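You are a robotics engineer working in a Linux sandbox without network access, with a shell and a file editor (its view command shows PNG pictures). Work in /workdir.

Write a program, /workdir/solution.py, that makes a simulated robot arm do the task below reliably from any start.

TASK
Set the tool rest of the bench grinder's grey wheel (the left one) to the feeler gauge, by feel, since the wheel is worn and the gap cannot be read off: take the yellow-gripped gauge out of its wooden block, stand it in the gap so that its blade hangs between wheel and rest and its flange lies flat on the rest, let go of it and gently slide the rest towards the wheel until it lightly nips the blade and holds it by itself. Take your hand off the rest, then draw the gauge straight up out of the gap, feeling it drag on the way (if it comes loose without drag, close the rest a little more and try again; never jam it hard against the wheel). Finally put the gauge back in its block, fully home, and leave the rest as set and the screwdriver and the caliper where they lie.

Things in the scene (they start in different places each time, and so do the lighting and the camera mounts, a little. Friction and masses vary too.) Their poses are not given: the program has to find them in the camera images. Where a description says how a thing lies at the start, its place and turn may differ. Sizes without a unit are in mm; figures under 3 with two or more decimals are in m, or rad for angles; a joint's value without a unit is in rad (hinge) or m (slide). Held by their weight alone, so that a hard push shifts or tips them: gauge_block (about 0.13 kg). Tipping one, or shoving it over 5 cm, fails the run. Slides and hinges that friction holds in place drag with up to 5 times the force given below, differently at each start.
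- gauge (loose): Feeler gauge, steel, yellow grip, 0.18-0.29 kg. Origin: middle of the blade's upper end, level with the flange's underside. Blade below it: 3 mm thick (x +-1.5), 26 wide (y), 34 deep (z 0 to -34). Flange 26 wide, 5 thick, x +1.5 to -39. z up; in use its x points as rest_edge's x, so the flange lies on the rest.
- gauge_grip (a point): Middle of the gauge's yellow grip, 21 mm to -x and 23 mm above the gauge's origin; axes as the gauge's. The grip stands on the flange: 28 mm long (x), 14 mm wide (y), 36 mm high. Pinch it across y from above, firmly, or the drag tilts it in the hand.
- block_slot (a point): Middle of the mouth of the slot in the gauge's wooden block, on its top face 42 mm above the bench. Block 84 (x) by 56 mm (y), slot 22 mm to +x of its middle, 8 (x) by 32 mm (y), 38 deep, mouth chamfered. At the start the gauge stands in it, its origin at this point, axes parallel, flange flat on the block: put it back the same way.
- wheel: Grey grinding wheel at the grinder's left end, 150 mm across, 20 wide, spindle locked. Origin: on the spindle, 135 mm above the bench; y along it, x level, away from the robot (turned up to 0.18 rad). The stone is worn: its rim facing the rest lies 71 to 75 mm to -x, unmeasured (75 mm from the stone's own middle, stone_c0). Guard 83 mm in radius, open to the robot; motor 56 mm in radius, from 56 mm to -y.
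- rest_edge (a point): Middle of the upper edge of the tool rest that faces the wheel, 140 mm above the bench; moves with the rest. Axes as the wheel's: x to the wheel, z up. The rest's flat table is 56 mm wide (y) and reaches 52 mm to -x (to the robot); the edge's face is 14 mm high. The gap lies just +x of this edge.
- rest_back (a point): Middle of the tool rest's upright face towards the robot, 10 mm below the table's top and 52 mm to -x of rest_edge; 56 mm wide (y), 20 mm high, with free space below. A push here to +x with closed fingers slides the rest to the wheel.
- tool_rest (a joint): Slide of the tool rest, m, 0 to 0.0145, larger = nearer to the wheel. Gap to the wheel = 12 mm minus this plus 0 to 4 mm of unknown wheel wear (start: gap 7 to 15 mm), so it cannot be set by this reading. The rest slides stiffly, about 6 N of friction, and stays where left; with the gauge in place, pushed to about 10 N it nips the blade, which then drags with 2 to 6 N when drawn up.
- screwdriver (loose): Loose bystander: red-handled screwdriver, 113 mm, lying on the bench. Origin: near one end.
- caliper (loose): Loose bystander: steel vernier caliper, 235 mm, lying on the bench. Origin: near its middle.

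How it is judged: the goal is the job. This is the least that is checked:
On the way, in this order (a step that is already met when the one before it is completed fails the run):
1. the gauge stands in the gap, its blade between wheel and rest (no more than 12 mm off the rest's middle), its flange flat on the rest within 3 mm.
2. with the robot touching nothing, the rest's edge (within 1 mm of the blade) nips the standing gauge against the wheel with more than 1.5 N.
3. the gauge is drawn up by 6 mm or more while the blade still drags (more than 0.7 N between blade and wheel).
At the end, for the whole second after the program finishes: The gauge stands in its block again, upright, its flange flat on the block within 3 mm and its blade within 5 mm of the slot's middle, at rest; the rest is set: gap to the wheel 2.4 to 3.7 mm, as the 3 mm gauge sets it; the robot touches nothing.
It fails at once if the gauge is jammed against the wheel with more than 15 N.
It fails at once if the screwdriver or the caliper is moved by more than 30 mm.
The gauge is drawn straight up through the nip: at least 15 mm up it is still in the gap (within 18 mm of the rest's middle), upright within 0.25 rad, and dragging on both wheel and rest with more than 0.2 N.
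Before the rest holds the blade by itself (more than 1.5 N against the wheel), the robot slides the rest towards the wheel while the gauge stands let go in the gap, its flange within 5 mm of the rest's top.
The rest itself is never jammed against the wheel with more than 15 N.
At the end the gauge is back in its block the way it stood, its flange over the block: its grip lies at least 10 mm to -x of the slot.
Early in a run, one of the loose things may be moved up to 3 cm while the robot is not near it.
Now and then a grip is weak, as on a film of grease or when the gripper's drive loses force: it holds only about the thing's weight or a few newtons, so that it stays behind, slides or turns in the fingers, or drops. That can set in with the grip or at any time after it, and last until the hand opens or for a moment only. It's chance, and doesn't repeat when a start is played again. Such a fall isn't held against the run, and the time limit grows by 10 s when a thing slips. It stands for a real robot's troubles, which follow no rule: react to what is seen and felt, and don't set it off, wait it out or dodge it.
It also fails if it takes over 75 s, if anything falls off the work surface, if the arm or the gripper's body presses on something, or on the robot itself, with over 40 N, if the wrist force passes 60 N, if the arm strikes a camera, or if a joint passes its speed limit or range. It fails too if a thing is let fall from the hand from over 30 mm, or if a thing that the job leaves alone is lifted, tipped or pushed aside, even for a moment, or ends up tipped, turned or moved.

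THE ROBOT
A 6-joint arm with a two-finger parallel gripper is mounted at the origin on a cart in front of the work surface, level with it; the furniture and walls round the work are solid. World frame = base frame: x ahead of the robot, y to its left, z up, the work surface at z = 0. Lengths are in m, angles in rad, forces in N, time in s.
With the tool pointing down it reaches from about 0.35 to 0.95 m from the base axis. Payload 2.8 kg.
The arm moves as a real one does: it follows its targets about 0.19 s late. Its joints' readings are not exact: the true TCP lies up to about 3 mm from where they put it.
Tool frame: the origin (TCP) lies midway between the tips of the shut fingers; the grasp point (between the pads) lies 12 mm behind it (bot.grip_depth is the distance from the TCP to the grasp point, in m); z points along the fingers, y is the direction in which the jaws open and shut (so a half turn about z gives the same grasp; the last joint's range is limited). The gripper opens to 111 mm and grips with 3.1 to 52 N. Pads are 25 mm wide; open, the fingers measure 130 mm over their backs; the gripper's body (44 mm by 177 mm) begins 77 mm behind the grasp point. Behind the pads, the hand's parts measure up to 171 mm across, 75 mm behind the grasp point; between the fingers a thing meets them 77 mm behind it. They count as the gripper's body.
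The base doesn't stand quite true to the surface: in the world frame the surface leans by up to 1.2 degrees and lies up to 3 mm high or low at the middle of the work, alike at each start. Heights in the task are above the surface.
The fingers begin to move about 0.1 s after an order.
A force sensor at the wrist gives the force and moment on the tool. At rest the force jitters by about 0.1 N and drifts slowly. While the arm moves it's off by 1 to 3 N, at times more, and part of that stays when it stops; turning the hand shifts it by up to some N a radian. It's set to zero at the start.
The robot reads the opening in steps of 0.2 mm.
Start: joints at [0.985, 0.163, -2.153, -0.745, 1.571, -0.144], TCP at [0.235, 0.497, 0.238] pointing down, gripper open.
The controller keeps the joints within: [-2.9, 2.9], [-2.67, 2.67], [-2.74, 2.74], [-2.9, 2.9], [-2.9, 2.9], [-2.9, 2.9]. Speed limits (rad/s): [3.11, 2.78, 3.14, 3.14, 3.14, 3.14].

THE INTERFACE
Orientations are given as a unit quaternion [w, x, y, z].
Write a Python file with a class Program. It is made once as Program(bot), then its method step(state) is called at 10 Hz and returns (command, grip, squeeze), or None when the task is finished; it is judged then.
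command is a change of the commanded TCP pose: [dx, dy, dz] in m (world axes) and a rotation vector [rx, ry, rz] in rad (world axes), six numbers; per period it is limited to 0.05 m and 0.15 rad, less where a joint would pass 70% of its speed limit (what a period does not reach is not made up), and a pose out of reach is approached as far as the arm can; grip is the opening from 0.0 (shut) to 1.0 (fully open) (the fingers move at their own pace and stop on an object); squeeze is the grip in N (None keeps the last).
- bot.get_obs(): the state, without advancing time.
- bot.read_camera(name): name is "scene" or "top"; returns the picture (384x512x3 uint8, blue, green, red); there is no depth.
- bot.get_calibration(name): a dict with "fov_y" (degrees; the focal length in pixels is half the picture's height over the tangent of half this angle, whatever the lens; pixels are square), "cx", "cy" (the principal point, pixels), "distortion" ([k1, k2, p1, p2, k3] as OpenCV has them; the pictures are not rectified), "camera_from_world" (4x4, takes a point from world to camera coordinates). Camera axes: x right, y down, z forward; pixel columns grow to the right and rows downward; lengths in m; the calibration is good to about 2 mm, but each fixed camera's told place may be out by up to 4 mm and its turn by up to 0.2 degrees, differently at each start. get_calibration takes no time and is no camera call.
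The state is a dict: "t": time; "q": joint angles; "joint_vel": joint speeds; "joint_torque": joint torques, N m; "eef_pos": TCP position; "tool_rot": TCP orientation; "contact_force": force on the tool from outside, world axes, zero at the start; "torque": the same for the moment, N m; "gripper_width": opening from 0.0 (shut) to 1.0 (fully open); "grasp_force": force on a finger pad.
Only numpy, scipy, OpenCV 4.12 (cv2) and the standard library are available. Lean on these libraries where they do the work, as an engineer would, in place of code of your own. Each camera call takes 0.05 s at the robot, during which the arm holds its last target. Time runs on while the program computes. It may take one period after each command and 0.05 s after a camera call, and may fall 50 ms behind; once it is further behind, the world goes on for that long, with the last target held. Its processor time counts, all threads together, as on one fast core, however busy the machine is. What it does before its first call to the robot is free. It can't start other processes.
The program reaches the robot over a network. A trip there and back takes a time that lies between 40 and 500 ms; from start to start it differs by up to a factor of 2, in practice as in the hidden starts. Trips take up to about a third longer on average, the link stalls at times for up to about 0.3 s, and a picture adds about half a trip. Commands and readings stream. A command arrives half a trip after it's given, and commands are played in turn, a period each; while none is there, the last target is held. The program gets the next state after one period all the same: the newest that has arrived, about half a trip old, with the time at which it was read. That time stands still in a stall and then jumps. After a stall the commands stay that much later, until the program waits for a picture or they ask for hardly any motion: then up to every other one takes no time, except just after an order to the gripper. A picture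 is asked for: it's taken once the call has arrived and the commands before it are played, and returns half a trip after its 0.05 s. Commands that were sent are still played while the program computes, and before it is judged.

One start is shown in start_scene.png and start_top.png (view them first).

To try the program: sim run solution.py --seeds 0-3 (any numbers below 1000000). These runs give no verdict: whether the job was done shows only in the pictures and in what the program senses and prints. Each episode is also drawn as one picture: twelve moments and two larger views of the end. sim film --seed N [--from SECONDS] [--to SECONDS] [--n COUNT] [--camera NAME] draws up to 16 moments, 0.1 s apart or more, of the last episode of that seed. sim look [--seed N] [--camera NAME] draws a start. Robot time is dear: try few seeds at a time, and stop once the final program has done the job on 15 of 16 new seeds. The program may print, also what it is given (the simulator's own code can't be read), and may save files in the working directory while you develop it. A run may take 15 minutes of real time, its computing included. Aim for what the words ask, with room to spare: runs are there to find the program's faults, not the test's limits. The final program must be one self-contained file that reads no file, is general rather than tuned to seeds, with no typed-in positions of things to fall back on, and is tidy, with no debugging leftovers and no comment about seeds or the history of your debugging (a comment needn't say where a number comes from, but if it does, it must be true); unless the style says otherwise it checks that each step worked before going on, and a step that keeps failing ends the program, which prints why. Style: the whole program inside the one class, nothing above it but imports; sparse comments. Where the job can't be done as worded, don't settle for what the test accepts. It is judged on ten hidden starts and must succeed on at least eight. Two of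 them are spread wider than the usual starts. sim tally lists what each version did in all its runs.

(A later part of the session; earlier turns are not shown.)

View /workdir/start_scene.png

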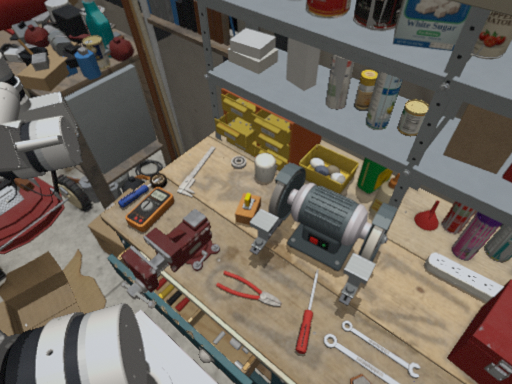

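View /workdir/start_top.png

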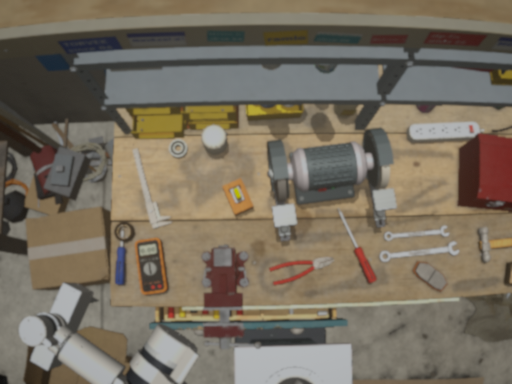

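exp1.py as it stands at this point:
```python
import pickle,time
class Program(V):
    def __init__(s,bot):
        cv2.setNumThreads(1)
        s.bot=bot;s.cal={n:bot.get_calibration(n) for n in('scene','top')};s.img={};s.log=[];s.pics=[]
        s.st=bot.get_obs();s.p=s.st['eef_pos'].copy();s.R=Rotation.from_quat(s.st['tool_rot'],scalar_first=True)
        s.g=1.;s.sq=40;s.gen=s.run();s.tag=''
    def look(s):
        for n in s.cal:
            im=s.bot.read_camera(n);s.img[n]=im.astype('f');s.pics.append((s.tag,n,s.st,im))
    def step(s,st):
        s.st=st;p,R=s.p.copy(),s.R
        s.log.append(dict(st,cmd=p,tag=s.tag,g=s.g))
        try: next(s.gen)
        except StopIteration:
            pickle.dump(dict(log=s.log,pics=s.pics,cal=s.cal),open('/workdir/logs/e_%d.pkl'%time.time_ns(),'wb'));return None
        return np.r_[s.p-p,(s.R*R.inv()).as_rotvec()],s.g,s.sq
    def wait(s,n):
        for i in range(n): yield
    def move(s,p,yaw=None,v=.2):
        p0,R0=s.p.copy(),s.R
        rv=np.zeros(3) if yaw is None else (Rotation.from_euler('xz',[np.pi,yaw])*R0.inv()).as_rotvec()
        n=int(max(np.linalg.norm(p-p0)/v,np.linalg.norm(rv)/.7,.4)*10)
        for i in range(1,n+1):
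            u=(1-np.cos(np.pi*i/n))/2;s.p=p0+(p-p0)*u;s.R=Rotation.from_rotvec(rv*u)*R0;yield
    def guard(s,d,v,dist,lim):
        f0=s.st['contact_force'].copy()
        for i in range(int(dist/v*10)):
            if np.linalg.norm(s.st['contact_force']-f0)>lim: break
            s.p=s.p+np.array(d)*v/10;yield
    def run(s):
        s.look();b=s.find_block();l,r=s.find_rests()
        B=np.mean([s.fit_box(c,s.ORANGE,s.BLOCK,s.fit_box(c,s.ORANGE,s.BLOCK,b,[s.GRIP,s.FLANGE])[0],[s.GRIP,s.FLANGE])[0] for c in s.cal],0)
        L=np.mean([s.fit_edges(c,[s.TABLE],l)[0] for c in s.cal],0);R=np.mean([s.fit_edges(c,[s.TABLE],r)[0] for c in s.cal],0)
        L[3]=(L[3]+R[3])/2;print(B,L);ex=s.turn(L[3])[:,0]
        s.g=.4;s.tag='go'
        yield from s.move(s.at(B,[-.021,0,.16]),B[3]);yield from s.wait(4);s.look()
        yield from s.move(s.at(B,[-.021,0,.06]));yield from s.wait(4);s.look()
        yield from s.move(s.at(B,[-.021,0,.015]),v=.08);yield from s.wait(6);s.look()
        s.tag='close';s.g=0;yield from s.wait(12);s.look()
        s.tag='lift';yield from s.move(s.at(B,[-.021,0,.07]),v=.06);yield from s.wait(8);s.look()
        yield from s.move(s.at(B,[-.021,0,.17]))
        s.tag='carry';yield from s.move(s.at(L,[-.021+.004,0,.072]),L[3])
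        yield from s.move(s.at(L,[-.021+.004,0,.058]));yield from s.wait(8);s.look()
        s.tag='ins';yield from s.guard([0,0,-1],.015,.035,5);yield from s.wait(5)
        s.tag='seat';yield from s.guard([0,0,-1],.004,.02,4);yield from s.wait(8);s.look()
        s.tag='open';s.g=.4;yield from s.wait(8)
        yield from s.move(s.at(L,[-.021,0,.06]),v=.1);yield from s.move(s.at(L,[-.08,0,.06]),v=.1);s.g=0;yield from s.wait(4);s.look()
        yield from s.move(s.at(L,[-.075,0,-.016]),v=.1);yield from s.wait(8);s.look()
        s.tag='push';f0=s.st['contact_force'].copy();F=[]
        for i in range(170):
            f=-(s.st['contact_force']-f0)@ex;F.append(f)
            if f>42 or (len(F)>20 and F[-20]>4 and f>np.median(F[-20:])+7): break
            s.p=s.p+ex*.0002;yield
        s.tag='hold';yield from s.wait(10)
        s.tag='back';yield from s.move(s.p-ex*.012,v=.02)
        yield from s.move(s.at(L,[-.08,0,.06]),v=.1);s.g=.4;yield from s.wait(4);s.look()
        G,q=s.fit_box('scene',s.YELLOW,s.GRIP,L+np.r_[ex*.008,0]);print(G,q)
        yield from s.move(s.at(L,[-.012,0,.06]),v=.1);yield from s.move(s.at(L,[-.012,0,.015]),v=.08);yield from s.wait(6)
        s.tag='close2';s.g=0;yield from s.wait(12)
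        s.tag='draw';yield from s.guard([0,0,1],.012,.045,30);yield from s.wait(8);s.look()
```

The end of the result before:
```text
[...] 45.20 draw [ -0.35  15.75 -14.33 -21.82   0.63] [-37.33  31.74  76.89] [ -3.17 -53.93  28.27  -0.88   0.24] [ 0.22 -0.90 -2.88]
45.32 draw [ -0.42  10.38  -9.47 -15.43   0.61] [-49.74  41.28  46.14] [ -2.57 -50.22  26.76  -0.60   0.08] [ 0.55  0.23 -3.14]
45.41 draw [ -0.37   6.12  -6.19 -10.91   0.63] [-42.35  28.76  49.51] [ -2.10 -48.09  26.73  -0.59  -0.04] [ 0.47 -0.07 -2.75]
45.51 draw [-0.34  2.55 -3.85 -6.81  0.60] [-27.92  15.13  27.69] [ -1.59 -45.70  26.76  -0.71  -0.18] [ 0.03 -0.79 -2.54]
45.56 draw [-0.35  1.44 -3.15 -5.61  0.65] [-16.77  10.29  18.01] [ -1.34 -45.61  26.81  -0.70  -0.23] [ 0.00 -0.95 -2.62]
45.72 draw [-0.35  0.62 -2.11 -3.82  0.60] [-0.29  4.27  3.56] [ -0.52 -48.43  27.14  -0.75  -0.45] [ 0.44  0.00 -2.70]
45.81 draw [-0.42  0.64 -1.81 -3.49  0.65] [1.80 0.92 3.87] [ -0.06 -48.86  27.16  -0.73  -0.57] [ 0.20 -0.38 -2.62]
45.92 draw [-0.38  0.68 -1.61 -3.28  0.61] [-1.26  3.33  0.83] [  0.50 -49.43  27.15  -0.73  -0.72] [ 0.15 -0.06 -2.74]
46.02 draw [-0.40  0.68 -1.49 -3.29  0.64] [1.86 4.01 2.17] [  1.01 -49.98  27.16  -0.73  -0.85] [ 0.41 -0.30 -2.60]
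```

```bash
cd /workdir; cat > solution.py <<'E'
import cv2
import numpy as np
from scipy.optimize import least_squares
from scipy.spatial.transform import Rotation
from scipy.special import expit


class Program:
    """Sets a grinder's tool rest to a feeler gauge. Poses are 4x4 matrices."""

    CAMERAS = ("scene", "top")
    BENCH_HEIGHT, BENCH_SLOPE = -.003, np.array([0., .011])
    BLOCK_TOP, REST_TOP, REST_SPACING = .042, .140, .260

    BLOCK = ((-.064, .020), (-.028, .028), (-.042, 0.))
    GRIP = ((-.035, -.007), (-.007, .007), (.005, .041))
    FLANGE = ((-.039, .005), (-.014, .014), (0., .005))
    TABLE = np.array([[0, -.028, 0], [0, .028, 0], [-.052, .028, 0], [-.052, -.028, 0]])
    GRIP_MIDDLE = np.array([-.021, 0, .023])
    ORANGE, YELLOW = np.float32([0, -1, 1]), np.float32([-1, 2, -1])

    PINCH = np.array([-.019, 0, .017])
    PAD, STROKE = .0125, .111
    FIRM, LIGHT = 45., 12.

    class Setback(Exception):
        pass

    def __init__(self, bot):
        cv2.setNumThreads(1)
        self.bot = bot
        self.cal = {cam: bot.get_calibration(cam) for cam in self.CAMERAS}
        self.img = {}
        self.state = bot.get_obs()
        self.fresh = True
        self.forces = [self.state["contact_force"]]
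        self.target = self.hand()
        self.opening, self.squeeze = self.STROKE, self.FIRM
        self.holding = False
        self.offset = np.zeros(3)
        self.job = self.run()

    def step(self, state):
        self.fresh = state["t"] > self.state["t"]
        self.state = state
        if self.fresh:
            self.forces.append(state["contact_force"])
        before = self.target.copy()
        try:
            next(self.job)
        except StopIteration:
            return None
        shift, turn = self.difference(before, self.target)
        return np.r_[shift, turn], self.opening / self.STROKE, self.squeeze

    # The job

    def run(self):
        try:
            self.look(*self.CAMERAS)
            self.find_rest()
            self.find_block()
            yield from self.take_from_block()
            yield from self.stand_in_gap()
            yield from self.close_rest()
            yield from self.draw()
            yield from self.put_back()
        except self.Setback as why:
            print("Stopped:", why)
            yield from self.wait(5)
            self.holding = False
            yield from self.move(self.pose([.3, .45, .25], 0, np.pi))
            self.look(*self.CAMERAS)

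    def take_from_block(self):
        self.opening = .07
        yield from self.move(self.pinch(self.block, z=.17))
        yield from self.wait(2)
        print('seen', self.see_gauge(self.views["block"]))
        yield from self.grasp(self.block)
        yield from self.move(self.pinch(self.block, z=.045), .08)

    def stand_in_gap(self):
        spot = self.rest @ self.pose([.004, 0, 0])
        yield from self.carry(self.block, spot)
        yield from self.insert(spot)
        loaded = self.weighed
        yield from self.release()
        self.weight = (self.force(2) - loaded)[2]
        self.standing = spot @ self.pose([0, 0, self.seat])
        yield from self.move(self.pinch(self.rest, x=-.065, z=.075))
        yield from self.wait(2)
        seen = self.see_gauge(self.views["rest"] @ self.pose([.004, 0, 0]))
        print('seen', seen, 'weight', self.weight)
        self.offset[1] = -np.clip(seen[0][1], -.003, .003)

    def close_rest(self):
        self.opening = 0.
        back = self.rest @ self.pose([-.052 - self.PAD, 0, -.016], 0, np.pi)
        yield from self.move(back @ self.pose([-.018, 0, 0]), .12)
        yield from self.move(back @ self.pose([-.008, 0, 0]), .02)
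        yield from self.wait(3)
        zero, ahead = self.force(3), self.rest[:3, 0]
        trail, sliding, speed = [], None, .004
        while True:
            if self.fresh:
                push = (zero - self.force()) @ ahead
                x = self.local(back, self.state["eef_pos"])[0]
                if push > 3:
                    trail.append((x, push))
                    speed = min(speed, .0015)
                slid = [f for p, f in trail if trail[0][0] + .0006 < p < x - .0003]
                if speed > .001 and len(slid) >= 3:
                    sliding = np.median(slid[-12:])
                    if push > sliding + .8:
                        speed = .0007
                if sliding is not None and push > sliding + 3.5:
                    break
                if push > 40 or x > .024:
                    raise self.Setback("the rest does not close on the blade")
                self.target[:3, 3] += ahead * speed * .1
            yield
        yield from self.wait(4)
        x = self.local(back, self.state["eef_pos"])[0]
        print('contact', trail[0][0], 'end', x, 'sliding', sliding, 'nip', (zero - self.force()) @ ahead - sliding)
        self.offset[0] = trail[0][0]
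        self.standing = self.rest @ self.pose([x + .0015, 0, self.seat])
        yield from self.move(self.target @ self.pose([-.012, 0, 0]), .03)

    def draw(self):
        yield from self.move(self.pinch(self.standing, x=-.06, z=.01), .1)
        self.opening = .05
        yield from self.wait(4)
        yield from self.move(self.pinch(self.standing, z=.01), .1)
        yield from self.grasp(self.standing)
        axes, lifted, drags = self.rest[:3, :3], 0., []
        while (height := self.height(self.standing)) < .034:
            if self.fresh:
                side, _, up = (self.force() - self.empty) @ axes
                rise = .0003 if lifted < .0035 else .001
                lead = .7 * rise if lifted < .001 else 0.
                self.target[:3, 3] += axes @ [lead + 3e-5 * (side + 1), 0, rise]
                lifted += rise
                if .003 < height < .025:
                    drags.append(-up - self.weight)
            yield from self.wait(1)
        print('drag', np.percentile(drags, [10, 50, 90]))

    def put_back(self):
        slot = self.pose(self.rest[:3, :3] @ self.offset) @ self.block
        yield from self.carry(self.standing, slot)
        yield from self.insert(slot)
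        yield from self.release()
        yield from self.move(self.pinch(slot, z=.17))
        yield from self.wait(2)
        print('seen', self.see_gauge(self.views["block"]))

    # Handling the gauge

    def pinch(self, gauge, x=0., z=0.):
        return gauge @ self.pose(self.PINCH + [x, 0, z], 0, np.pi)

    def height(self, gauge):
        return self.local(gauge, self.state["eef_pos"])[2] - self.PINCH[2]

    def grasp(self, gauge):
        yield from self.move(self.pinch(gauge, z=-.006), .15)
        self.opening = .03
        yield from self.wait(1)
        yield from self.move(self.pinch(gauge), .015)
        yield from self.wait(3)
        self.opening, self.squeeze = 0., self.LIGHT
        yield from self.wait(2)
        self.empty = self.force(3)
        yield from self.wait(2)
        self.squeeze = self.FIRM
        yield from self.wait(3)
        self.holding = True

    def release(self):
        self.holding, self.opening = False, .05
        yield from self.wait(5)

    def carry(self, start, end):
        level = self.rest[2, 3] + .065
        yield from self.move(self.pinch(start, z=level - start[2, 3]))
        yield from self.move(self.pinch(end, z=level - end[2, 3]))
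        yield from self.move(self.pinch(end, z=.05))

    def insert(self, spot):
        yield from self.wait(5)
        self.weighed = zero = self.force(2)
        self.squeeze = self.LIGHT
        axes = spot[:3, :3]
        while True:
            if self.fresh:
                force = (self.force() - zero) @ axes
                if force[2] > 2.5:
                    break
                level = self.local(spot, self.target[:3, 3])[2] - self.PINCH[2]
                if level < -.01:
                    raise self.Setback("no seat")
                speed = .003 if level < .003 else .008 if .029 < level < .038 or level < .006 else .02
                self.target[:3, 3] += axes @ [0, 0, -speed * .1]
            yield from self.wait(1)
        self.seat = self.height(spot)
        self.target[:3, 3] += axes[:, 2] * speed * .3
        print('seat', self.seat, spot[:3, 3])
        if self.seat > .025:
            raise self.Setback("blocked")

    # Motion and touch

    def hand(self):
        pose = self.pose(self.state["eef_pos"])
        pose[:3, :3] = Rotation.from_quat(self.state["tool_rot"], scalar_first=True).as_matrix()
        return pose

    def force(self, samples=1):
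        return np.mean(self.forces[-samples:], axis=0)

    def tick(self):
        yield
        if self.holding and self.state["gripper_width"] * self.STROKE < .008:
            raise self.Setback("the gauge slipped out of the fingers")

    def wait(self, readings):
        while readings:
            yield from self.tick()
            readings -= self.fresh

    def move(self, goal, speed=.2):
        start = self.target.copy()
        shift, turn = self.difference(start, goal)
        steps = int(np.ceil(10 * max(np.linalg.norm(shift) / speed, np.linalg.norm(turn) / .8, .4)))
        for share in (1 - np.cos(np.linspace(0, np.pi, steps + 1)[1:])) / 2:
            self.target[:3, 3] = start[:3, 3] + share * shift
            self.target[:3, :3] = Rotation.from_rotvec(share * turn).as_matrix() @ start[:3, :3]
            yield from self.tick()

    # Geometry

    @staticmethod
    def pose(position, yaw=0., roll=0., pitch=0.):
        pose = np.eye(4)
        pose[:3, :3] = Rotation.from_euler("xyz", [roll, pitch, yaw]).as_matrix()
        pose[:3, 3] = position
        return pose

    @staticmethod
    def world(pose, points):
        return points @ pose[:3, :3].T + pose[:3, 3]

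    @staticmethod
    def local(pose, points):
        return (points - pose[:3, 3]) @ pose[:3, :3]

    @staticmethod
    def difference(a, b):
        return b[:3, 3] - a[:3, 3], Rotation.from_matrix(b[:3, :3] @ a[:3, :3].T).as_rotvec()

    @staticmethod
    def average(poses):
        mean = np.mean(poses, axis=0)
        mean[:3, :3] = Rotation.from_matrix(np.array(poses)[:, :3, :3]).mean().as_matrix()
        return mean

    def bench(self):
        return self.pose([0, 0, self.BENCH_HEIGHT], 0, self.BENCH_SLOPE[1], -self.BENCH_SLOPE[0])

    # Vision

    def look(self, *cameras):
        for cam in cameras:
            self.img[cam] = np.float32(self.bot.read_camera(cam))

    def project(self, cam, points):
        cal = self.cal[cam]
        seen = self.world(cal["camera_from_world"], points)
        ray = seen[..., :2] / seen[..., 2:]
        r2 = (ray * ray).sum(-1, keepdims=True)
        k1, k2, _, _, k3 = cal["distortion"]
        focal = len(self.img[cam]) / 2 / np.tan(np.radians(cal["fov_y"]) / 2)
        return focal * ray * (1 + r2 * (k1 + r2 * (k2 + r2 * k3))) + [cal["cx"], cal["cy"]]

    def plan_view(self, cam, height):
        x, y = np.mgrid[.34:.78:.002, -.42:.54:.002]
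        grid = np.dstack([x, y, np.full_like(x, height)])
        pixels = np.float32(self.project(cam, self.world(self.bench(), grid)))
        return grid, cv2.remap(self.img[cam], pixels, None, cv2.INTER_LINEAR)

    @staticmethod
    def match_rectangle(plan, size, yaw):
        u, v = np.mgrid[-32:33, -32:33] * .002
        c, s = np.cos(yaw), np.sin(yaw)
        outside = np.maximum(abs(c * u + s * v) - size[0] / 2, abs(c * v - s * u) - size[1] / 2)
        inner, ring = outside < 0, (outside > 0) & (outside < .008)
        return cv2.filter2D(plan, -1, np.float32(inner / inner.sum() - ring / ring.sum()))

    def best_match(self, scores, grid, yaws):
        k, i, j = np.unravel_index(np.argmax(scores), np.shape(scores))
        return self.bench() @ self.pose(grid[i, j], yaws[k])

    def find_rest(self):
        pale = []
        for cam in self.CAMERAS:
            grid, plan = self.plan_view(cam, self.REST_TOP)
            pale.append(plan[..., 0] / np.median(plan[..., 0]))
        yaws, scores = np.arange(-.4, .41, .04), []
        for yaw in yaws:
            left = self.match_rectangle(np.minimum(*pale), (.052, .056), yaw)
            cells = np.rint(np.array([-np.sin(yaw), np.cos(yaw)]) * self.REST_SPACING / .002)
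            right = np.roll(cv2.dilate(left, np.ones((9, 5))), cells.astype(int), (0, 1))
            scores.append(left + right - abs(left - right) / 2)
        guess = self.best_match(scores, grid, yaws) @ self.pose([.026, 0, 0])
        other = guess @ self.pose([.005, -self.REST_SPACING, 0])
        fits = [self.fit_table(cam, pose) for pose in (guess, other) for cam in self.CAMERAS]
        self.views = {"rest": fits[0]}
        self.rest = self.average(fits)
        self.rest[:3, 3] = self.average(fits[:2])[:3, 3]

    def fit_table(self, cam, pose):
        sides = np.roll(self.TABLE, -1, 0) - self.TABLE
        points = (self.TABLE + np.linspace(.06, .94, 18)[:, None, None] * sides).reshape(-1, 3)
        onward = points + .01 * np.tile(sides, (18, 1))
        for reach in (3.5, 2., 1.5):
            pixels = self.project(cam, self.world(pose, points))
            along = self.project(cam, self.world(pose, onward)) - pixels
            outward = along[:, ::-1] * [-1, 1] / np.linalg.norm(along, axis=1, keepdims=True)
            steps = np.arange(-reach - .5, reach + .51, .125)
            probes = np.float32(pixels[:, None] + steps[:, None] * outward[:, None])
            profile = cv2.remap(self.img[cam], probes, None, cv2.INTER_CUBIC)[..., 0]
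            fall = profile[:, :-8] - profile[:, 8:]
            edge = pixels + steps[4:-4][fall.argmax(1), None] * outward
            weight = np.clip(fall.max(1) / 20, 0, 1)

            def misfit(d):
                moved = pose @ self.pose([d[0], d[1], 0], d[2])
                return weight * ((self.project(cam, self.world(moved, points)) - edge) * outward).sum(1)

            fit = least_squares(misfit, np.zeros(3), x_scale=[.001, .001, .03],
                                loss="soft_l1", f_scale=.3, max_nfev=8)
            pose = pose @ self.pose([*fit.x[:2], 0], fit.x[2])
        return pose

    def find_block(self):
        grid, plan = self.plan_view("top", self.BLOCK_TOP)
        disc = cv2.getStructuringElement(cv2.MORPH_ELLIPSE, (21, 21))
        orange = cv2.morphologyEx(np.minimum(plan @ self.ORANGE, 70), cv2.MORPH_CLOSE, disc)
        yellow = self.plan_view("top", self.BLOCK_TOP + .041)[1] @ self.YELLOW
        gripped = cv2.dilate(yellow, np.ones((7, 7))) > 50
        yaws = np.arange(-1.2, 1.21, .15)
        scores = [self.match_rectangle(orange, (.084, .056), yaw) * gripped for yaw in yaws]
        guess = self.best_match(scores, grid, yaws) @ self.pose([.022, 0, 0])
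        fits = []
        for cam in self.CAMERAS:
            pose = guess
            for _ in range(2):
                pose, quality = self.fit_box(cam, self.img[cam] @ self.ORANGE, self.BLOCK, pose, (self.GRIP, self.FLANGE))
            fits.append(pose)
        self.views["block"] = fits[0]
        self.block = self.average(fits)
        print('grip in block', self.see_gauge(fits[0], False))

    def yellowness(self, cam):
        img = self.img[cam]
        return np.clip(img @ self.YELLOW / (img[..., 1] + 10), .1, .5) * 200

    def see_gauge(self, expected, look=True):
        if look:
            self.look("scene")
        pose = expected
        for _ in range(2):
            pose, quality = self.fit_box("scene", self.yellowness("scene"), self.GRIP, pose, turning=0)
        return self.local(expected, pose[:3, 3]).round(4), quality

    def faces(self, cam, box, pose):
        eye = np.linalg.inv(self.cal[cam]["camera_from_world"] @ pose)[:3, 3]
        quads = []
        for axis, (low, high) in enumerate(box):
            if not low <= eye[axis] <= high:
                u, v = box[(axis + 1) % 3], box[(axis + 2) % 3]
                level, order = (high, 1) if eye[axis] > high else (low, -1)
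                corners = [[level, u[i], v[j]] for i, j in ((0, 0), (0, 1), (1, 1), (1, 0))]
                quads.append(np.roll(corners, axis, 1)[::order])
        return self.project(cam, self.world(pose, np.array(quads)))

    @staticmethod
    def inset(quads, pixels):
        sides = np.roll(quads, -1, 1) - quads
        inward = sides[..., ::-1] * [-1, 1] / np.linalg.norm(sides, axis=2, keepdims=True)
        return inward @ pixels.T - (inward * quads).sum(2)[..., None]

    def fit_box(self, cam, feature, box, pose, masks=(), turning=1):
        quads = self.faces(cam, box, pose)
        low = np.maximum(quads.min((0, 1)).astype(int) - 4, 0)
        high = np.minimum(quads.max((0, 1)).astype(int) + 6, feature.shape[::-1])
        pixels = np.mgrid[low[0]:high[0], low[1]:high[1]].reshape(2, -1).T
        pixels = pixels[self.inset(quads, pixels).min(1).max(0) > -4]
        for mask in masks:
            pixels = pixels[self.inset(self.faces(cam, mask, pose), pixels).min(1).max(0) < -2]
        seen = feature[pixels[:, 1], pixels[:, 0]]

        def moved(d):
            return pose @ self.pose([d[0], d[1], 0], d[2] * turning)

        def misfit(d):
            soft = expit(self.inset(self.faces(cam, box, moved(d)), pixels) * d[3])
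            cover = np.clip(soft[:, :2] + soft[:, 2:] - 1, 0, 1).prod(1)
            model = np.vstack([cover, np.ones(len(seen))]).T
            return model @ np.linalg.lstsq(model, seen, rcond=None)[0] - seen

        fit = least_squares(misfit, [0, 0, 0, 2.], x_scale=[.001, .001, .03, .5],
                            loss="soft_l1", f_scale=5, max_nfev=12, ftol=1e-3)
        return moved(fit.x), 1 - (fit.fun.var() + 1) / (seen.var() + 1)
E
cat > devtail.py <<'E'

import pickle, time, traceback
Base = Program
class Program(Base):
    def __init__(s, bot):
        s.log=[];s.pics=[];s.tag='';super().__init__(bot)
    def where(s):
        g=s.job;n=[]
        while g is not None and hasattr(g,'gi_code'):
            n.append(g.gi_code.co_name);g=g.gi_yieldfrom
        return '/'.join(x for x in n[1:] if x not in('tick','wait','move','attempt'))
    def look(s,*c):
        super().look(*c)
        for n in c:s.pics.append((s.tag,n,s.state,s.img[n].astype('u1')))
    def inject(s,st,out): return out
    def step(s,st):
        s.tag=s.where()
        s.log.append(dict(st,cmd=s.target[:3,3].copy(),tag=s.tag,g=s.opening,sq=s.squeeze))
        try: out=super().step(st)
        except Exception: print(traceback.format_exc());out=None
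        if out is not None: out=s.inject(st,out)
        if out is None or (st['t']>73 and len(s.log)%10==0):
            s.name=getattr(s,'name','/workdir/logs/e_%d.pkl'%time.time_ns())
            if out is None: print(s.name)
            pickle.dump(dict(log=s.log,pics=s.pics,cal=s.cal,rest=s.rest,block=s.block),open(s.name,'wb'))
        return out
E
cat > plot.py <<'E'
import pickle,glob,sys,numpy as np
np.set_printoptions(precision=1,suppress=True,linewidth=200,floatmode='fixed')
a=sys.argv[1]
d=pickle.load(open(sorted(glob.glob('logs/e_*'))[int(a)] if len(a)<4 else glob.glob('logs/*%s.pkl'%a)[0],'rb'))
R=d['rest'][:3,:3];o=d['rest'][:3,3]
for l in d['log'][::int(sys.argv[4]) if len(sys.argv)>4 else 1]:
    if float(sys.argv[2])<=l['t']<=float(sys.argv[3]):
        print('%.2f'%l['t'],l['tag'][-8:],(l['eef_pos']-o)@R*1e3,(l['cmd']-l['eef_pos'])@R*1e3,l['contact_force']@R,'%.2f %.1f %.0f'%(l['torque'][2],l['gripper_width']*111,l['grasp_force']))
E
cat > chart.py <<'E'
import pickle,glob,sys,numpy as np,cv2
rows=[]
for f in sorted(glob.glob('logs/e_*'))[-int(sys.argv[1]):]:
    d=pickle.load(open(f,'rb'));L=d['log'];R=d['rest'][:3,:3]
    H=300;im=np.full((H,1900,3),255,'u1');t=np.array([l['t'] for l in L]);sx=1880/max(t[-1],50)
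    Y=lambda v:(H*.5-np.asarray(v)*7)
    for v in range(-20,21,5):cv2.line(im,(0,int(Y(v))),(1900,int(Y(v))),(150,)*3 if v==0 else (225,)*3)
    for s in range(0,90,5):cv2.putText(im,str(s),(int(s*sx),H-4),0,.4,(0,0,0))
    F=np.array([l['contact_force'] for l in L])@R
    for v,c in ((F[:,0],(0,0,255)),(F[:,1],(0,170,0)),(F[:,2],(255,0,0)),([l['torque'][2]*50 for l in L],(200,0,200)),([l['grasp_force']/3 for l in L],(0,180,220))):
        cv2.polylines(im,[np.c_[t*sx,Y(v)].astype('i')],False,c,1,cv2.LINE_AA)
    k=0
    for a,b in zip(L,L[1:]):
        if a['tag']!=b['tag']:
            x=int(b['t']*sx);k+=1;cv2.line(im,(x,0),(x,H),(190,)*3);cv2.putText(im,b['tag'].split('/')[-1],(x+2,12+12*(k%2)),0,.4,(0,0,0))
    cv2.putText(im,f[-10:-4],(5,H-30),0,.6,(0,0,0));im[-1]=0;rows.append(im)
cv2.imwrite('pics/c.png',np.vstack(rows))
E
cat solution.py devtail.py > dev.py; sim run dev.py --seeds 0-3; python3 chart.py 4
```

View /workdir/pics/c.png

```text
seed 0: ran (46.51 s, 0.27 s of it while the program computed)
  peaks (forces smoothed over 0.04 s; joint_speed as a share of its limit): {'wrist_N': 25.29, 'joint_speed': 0.28}
  printed:
    grip in block (array([-0.0017, -0.0014, -0.    ]), np.float64(0.8820787107922531))
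    seen (array([ 0.0014, -0.0026, -0.    ]), np.float64(0.8303413164235813))
    seat 0.0006397812003055281 [ 0.57191789 -0.01458251  0.13684806]
    seen (array([-0.0022,  0.0005,  0.    ]), np.float64(0.8254931129116035)) weight 2.346985190722074
    contact -0.0009953539071001392 end 0.007656285044407438 sliding 12.33957662481063 nip 6.956515776958483
    drag [5.99599377 7.84041115 8.73932077]
    seat -3.0466517813819427e-05 [0.56404789 0.2657219  0.0419256 ]
    seen (array([ 0.0036,  0.0005, -0.    ]), np.float64(0.8434036138387364))
    /workdir/logs/e_1799215550238592653.pkl
seed 1: ran (48.0 s, 0.28 s of it while the program computed)
  peaks (forces smoothed over 0.04 s; joint_speed as a share of its limit): {'wrist_N': 24.99, 'joint_speed': 0.33}
  printed:
    grip in block (array([-0.0004,  0.0056, -0.    ]), np.float64(0.9251372655981382))
    seen (array([-0.0004,  0.0057,  0.    ]), np.float64(0.9245276361586047))
    seat -0.001274262273628455 [0.51927413 0.04931923 0.137551  ]
    seen (array([ 0.0031, -0.0023,  0.    ]), np.float64(0.511624438841748)) weight 2.0119431003204453
    contact -0.00026771807546926535 end 0.008317674855725845 sliding 12.52269813900865 nip 6.214345936978191
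    drag [ 8.4390332   9.07112366 11.18488774]
    seat 0.03227523844567865 [0.61013394 0.32898813 0.04262156]
    Stopped: blocked
    /workdir/logs/e_1799215553470625504.pkl
seed 2: ran (45.84 s, 0.25 s of it while the program computed)
  peaks (forces smoothed over 0.04 s; joint_speed as a share of its limit): {'wrist_N': 23.24, 'joint_speed': 0.32}
  printed:
    grip in block (array([-0.0027, -0.0014,  0.    ]), np.float64(0.7466550302890782))
    seen (array([-0.0029, -0.0013, -0.    ]), np.float64(0.7396833514076462))
    seat 0.00036984406819887475 [0.52195102 0.05462046 0.13760932]
    seen (array([ 0.0013, -0.0011,  0.    ]), np.float64(0.6801024368140461)) weight 2.295425617741223
    contact -0.0011478094860926508 end 0.006990025988028208 sliding 11.747673922820965 nip 5.9647901471035425
    drag [6.24243632 6.83762135 7.98719126]
    seat 0.0003431656295536725 [0.57600654 0.26942619 0.04196635]
    seen (array([0.0072, 0.0042, 0.    ]), np.float64(0.7890781478531486))
    /workdir/logs/e_1799215551461598787.pkl
seed 3: ran (44.8 s, 0.28 s of it while the program computed)
  peaks (forces smoothed over 0.04 s; joint_speed as a share of its limit): {'wrist_N': 19.12, 'joint_speed': 0.3}
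  printed:
    grip in block (array([-0.0024,  0.0007,  0.    ]), np.float64(0.782793699019869))
    seen (array([-0.0027, -0.0015,  0.    ]), np.float64(0.7832511351738951))
    seat 0.001131765932316793 [0.54389071 0.00428332 0.13705559]
    seen (array([ 0.0037,  0.0039, -0.    ]), np.float64(0.6069851291757346)) weight 2.81039265922284
    contact -0.00101440390939251 end 0.009843354915193623 sliding 9.451813347778305 nip 5.339849147230577
    drag [4.62416064 5.45813869 7.52588955]
    seat 0.05147370173192563 [0.5163245  0.20315993 0.04123739]
    Stopped: blocked
    /workdir/logs/e_1799215553496068853.pkl
seed 0 drawn, picture: /workdir/pics/film_17_0.png
seed 1 drawn, picture: /workdir/pics/film_17_1.png
seed 2 drawn, picture: /workdir/pics/film_17_2.png
seed 3 drawn, picture: /workdir/pics/film_17_3.png
4 run
```

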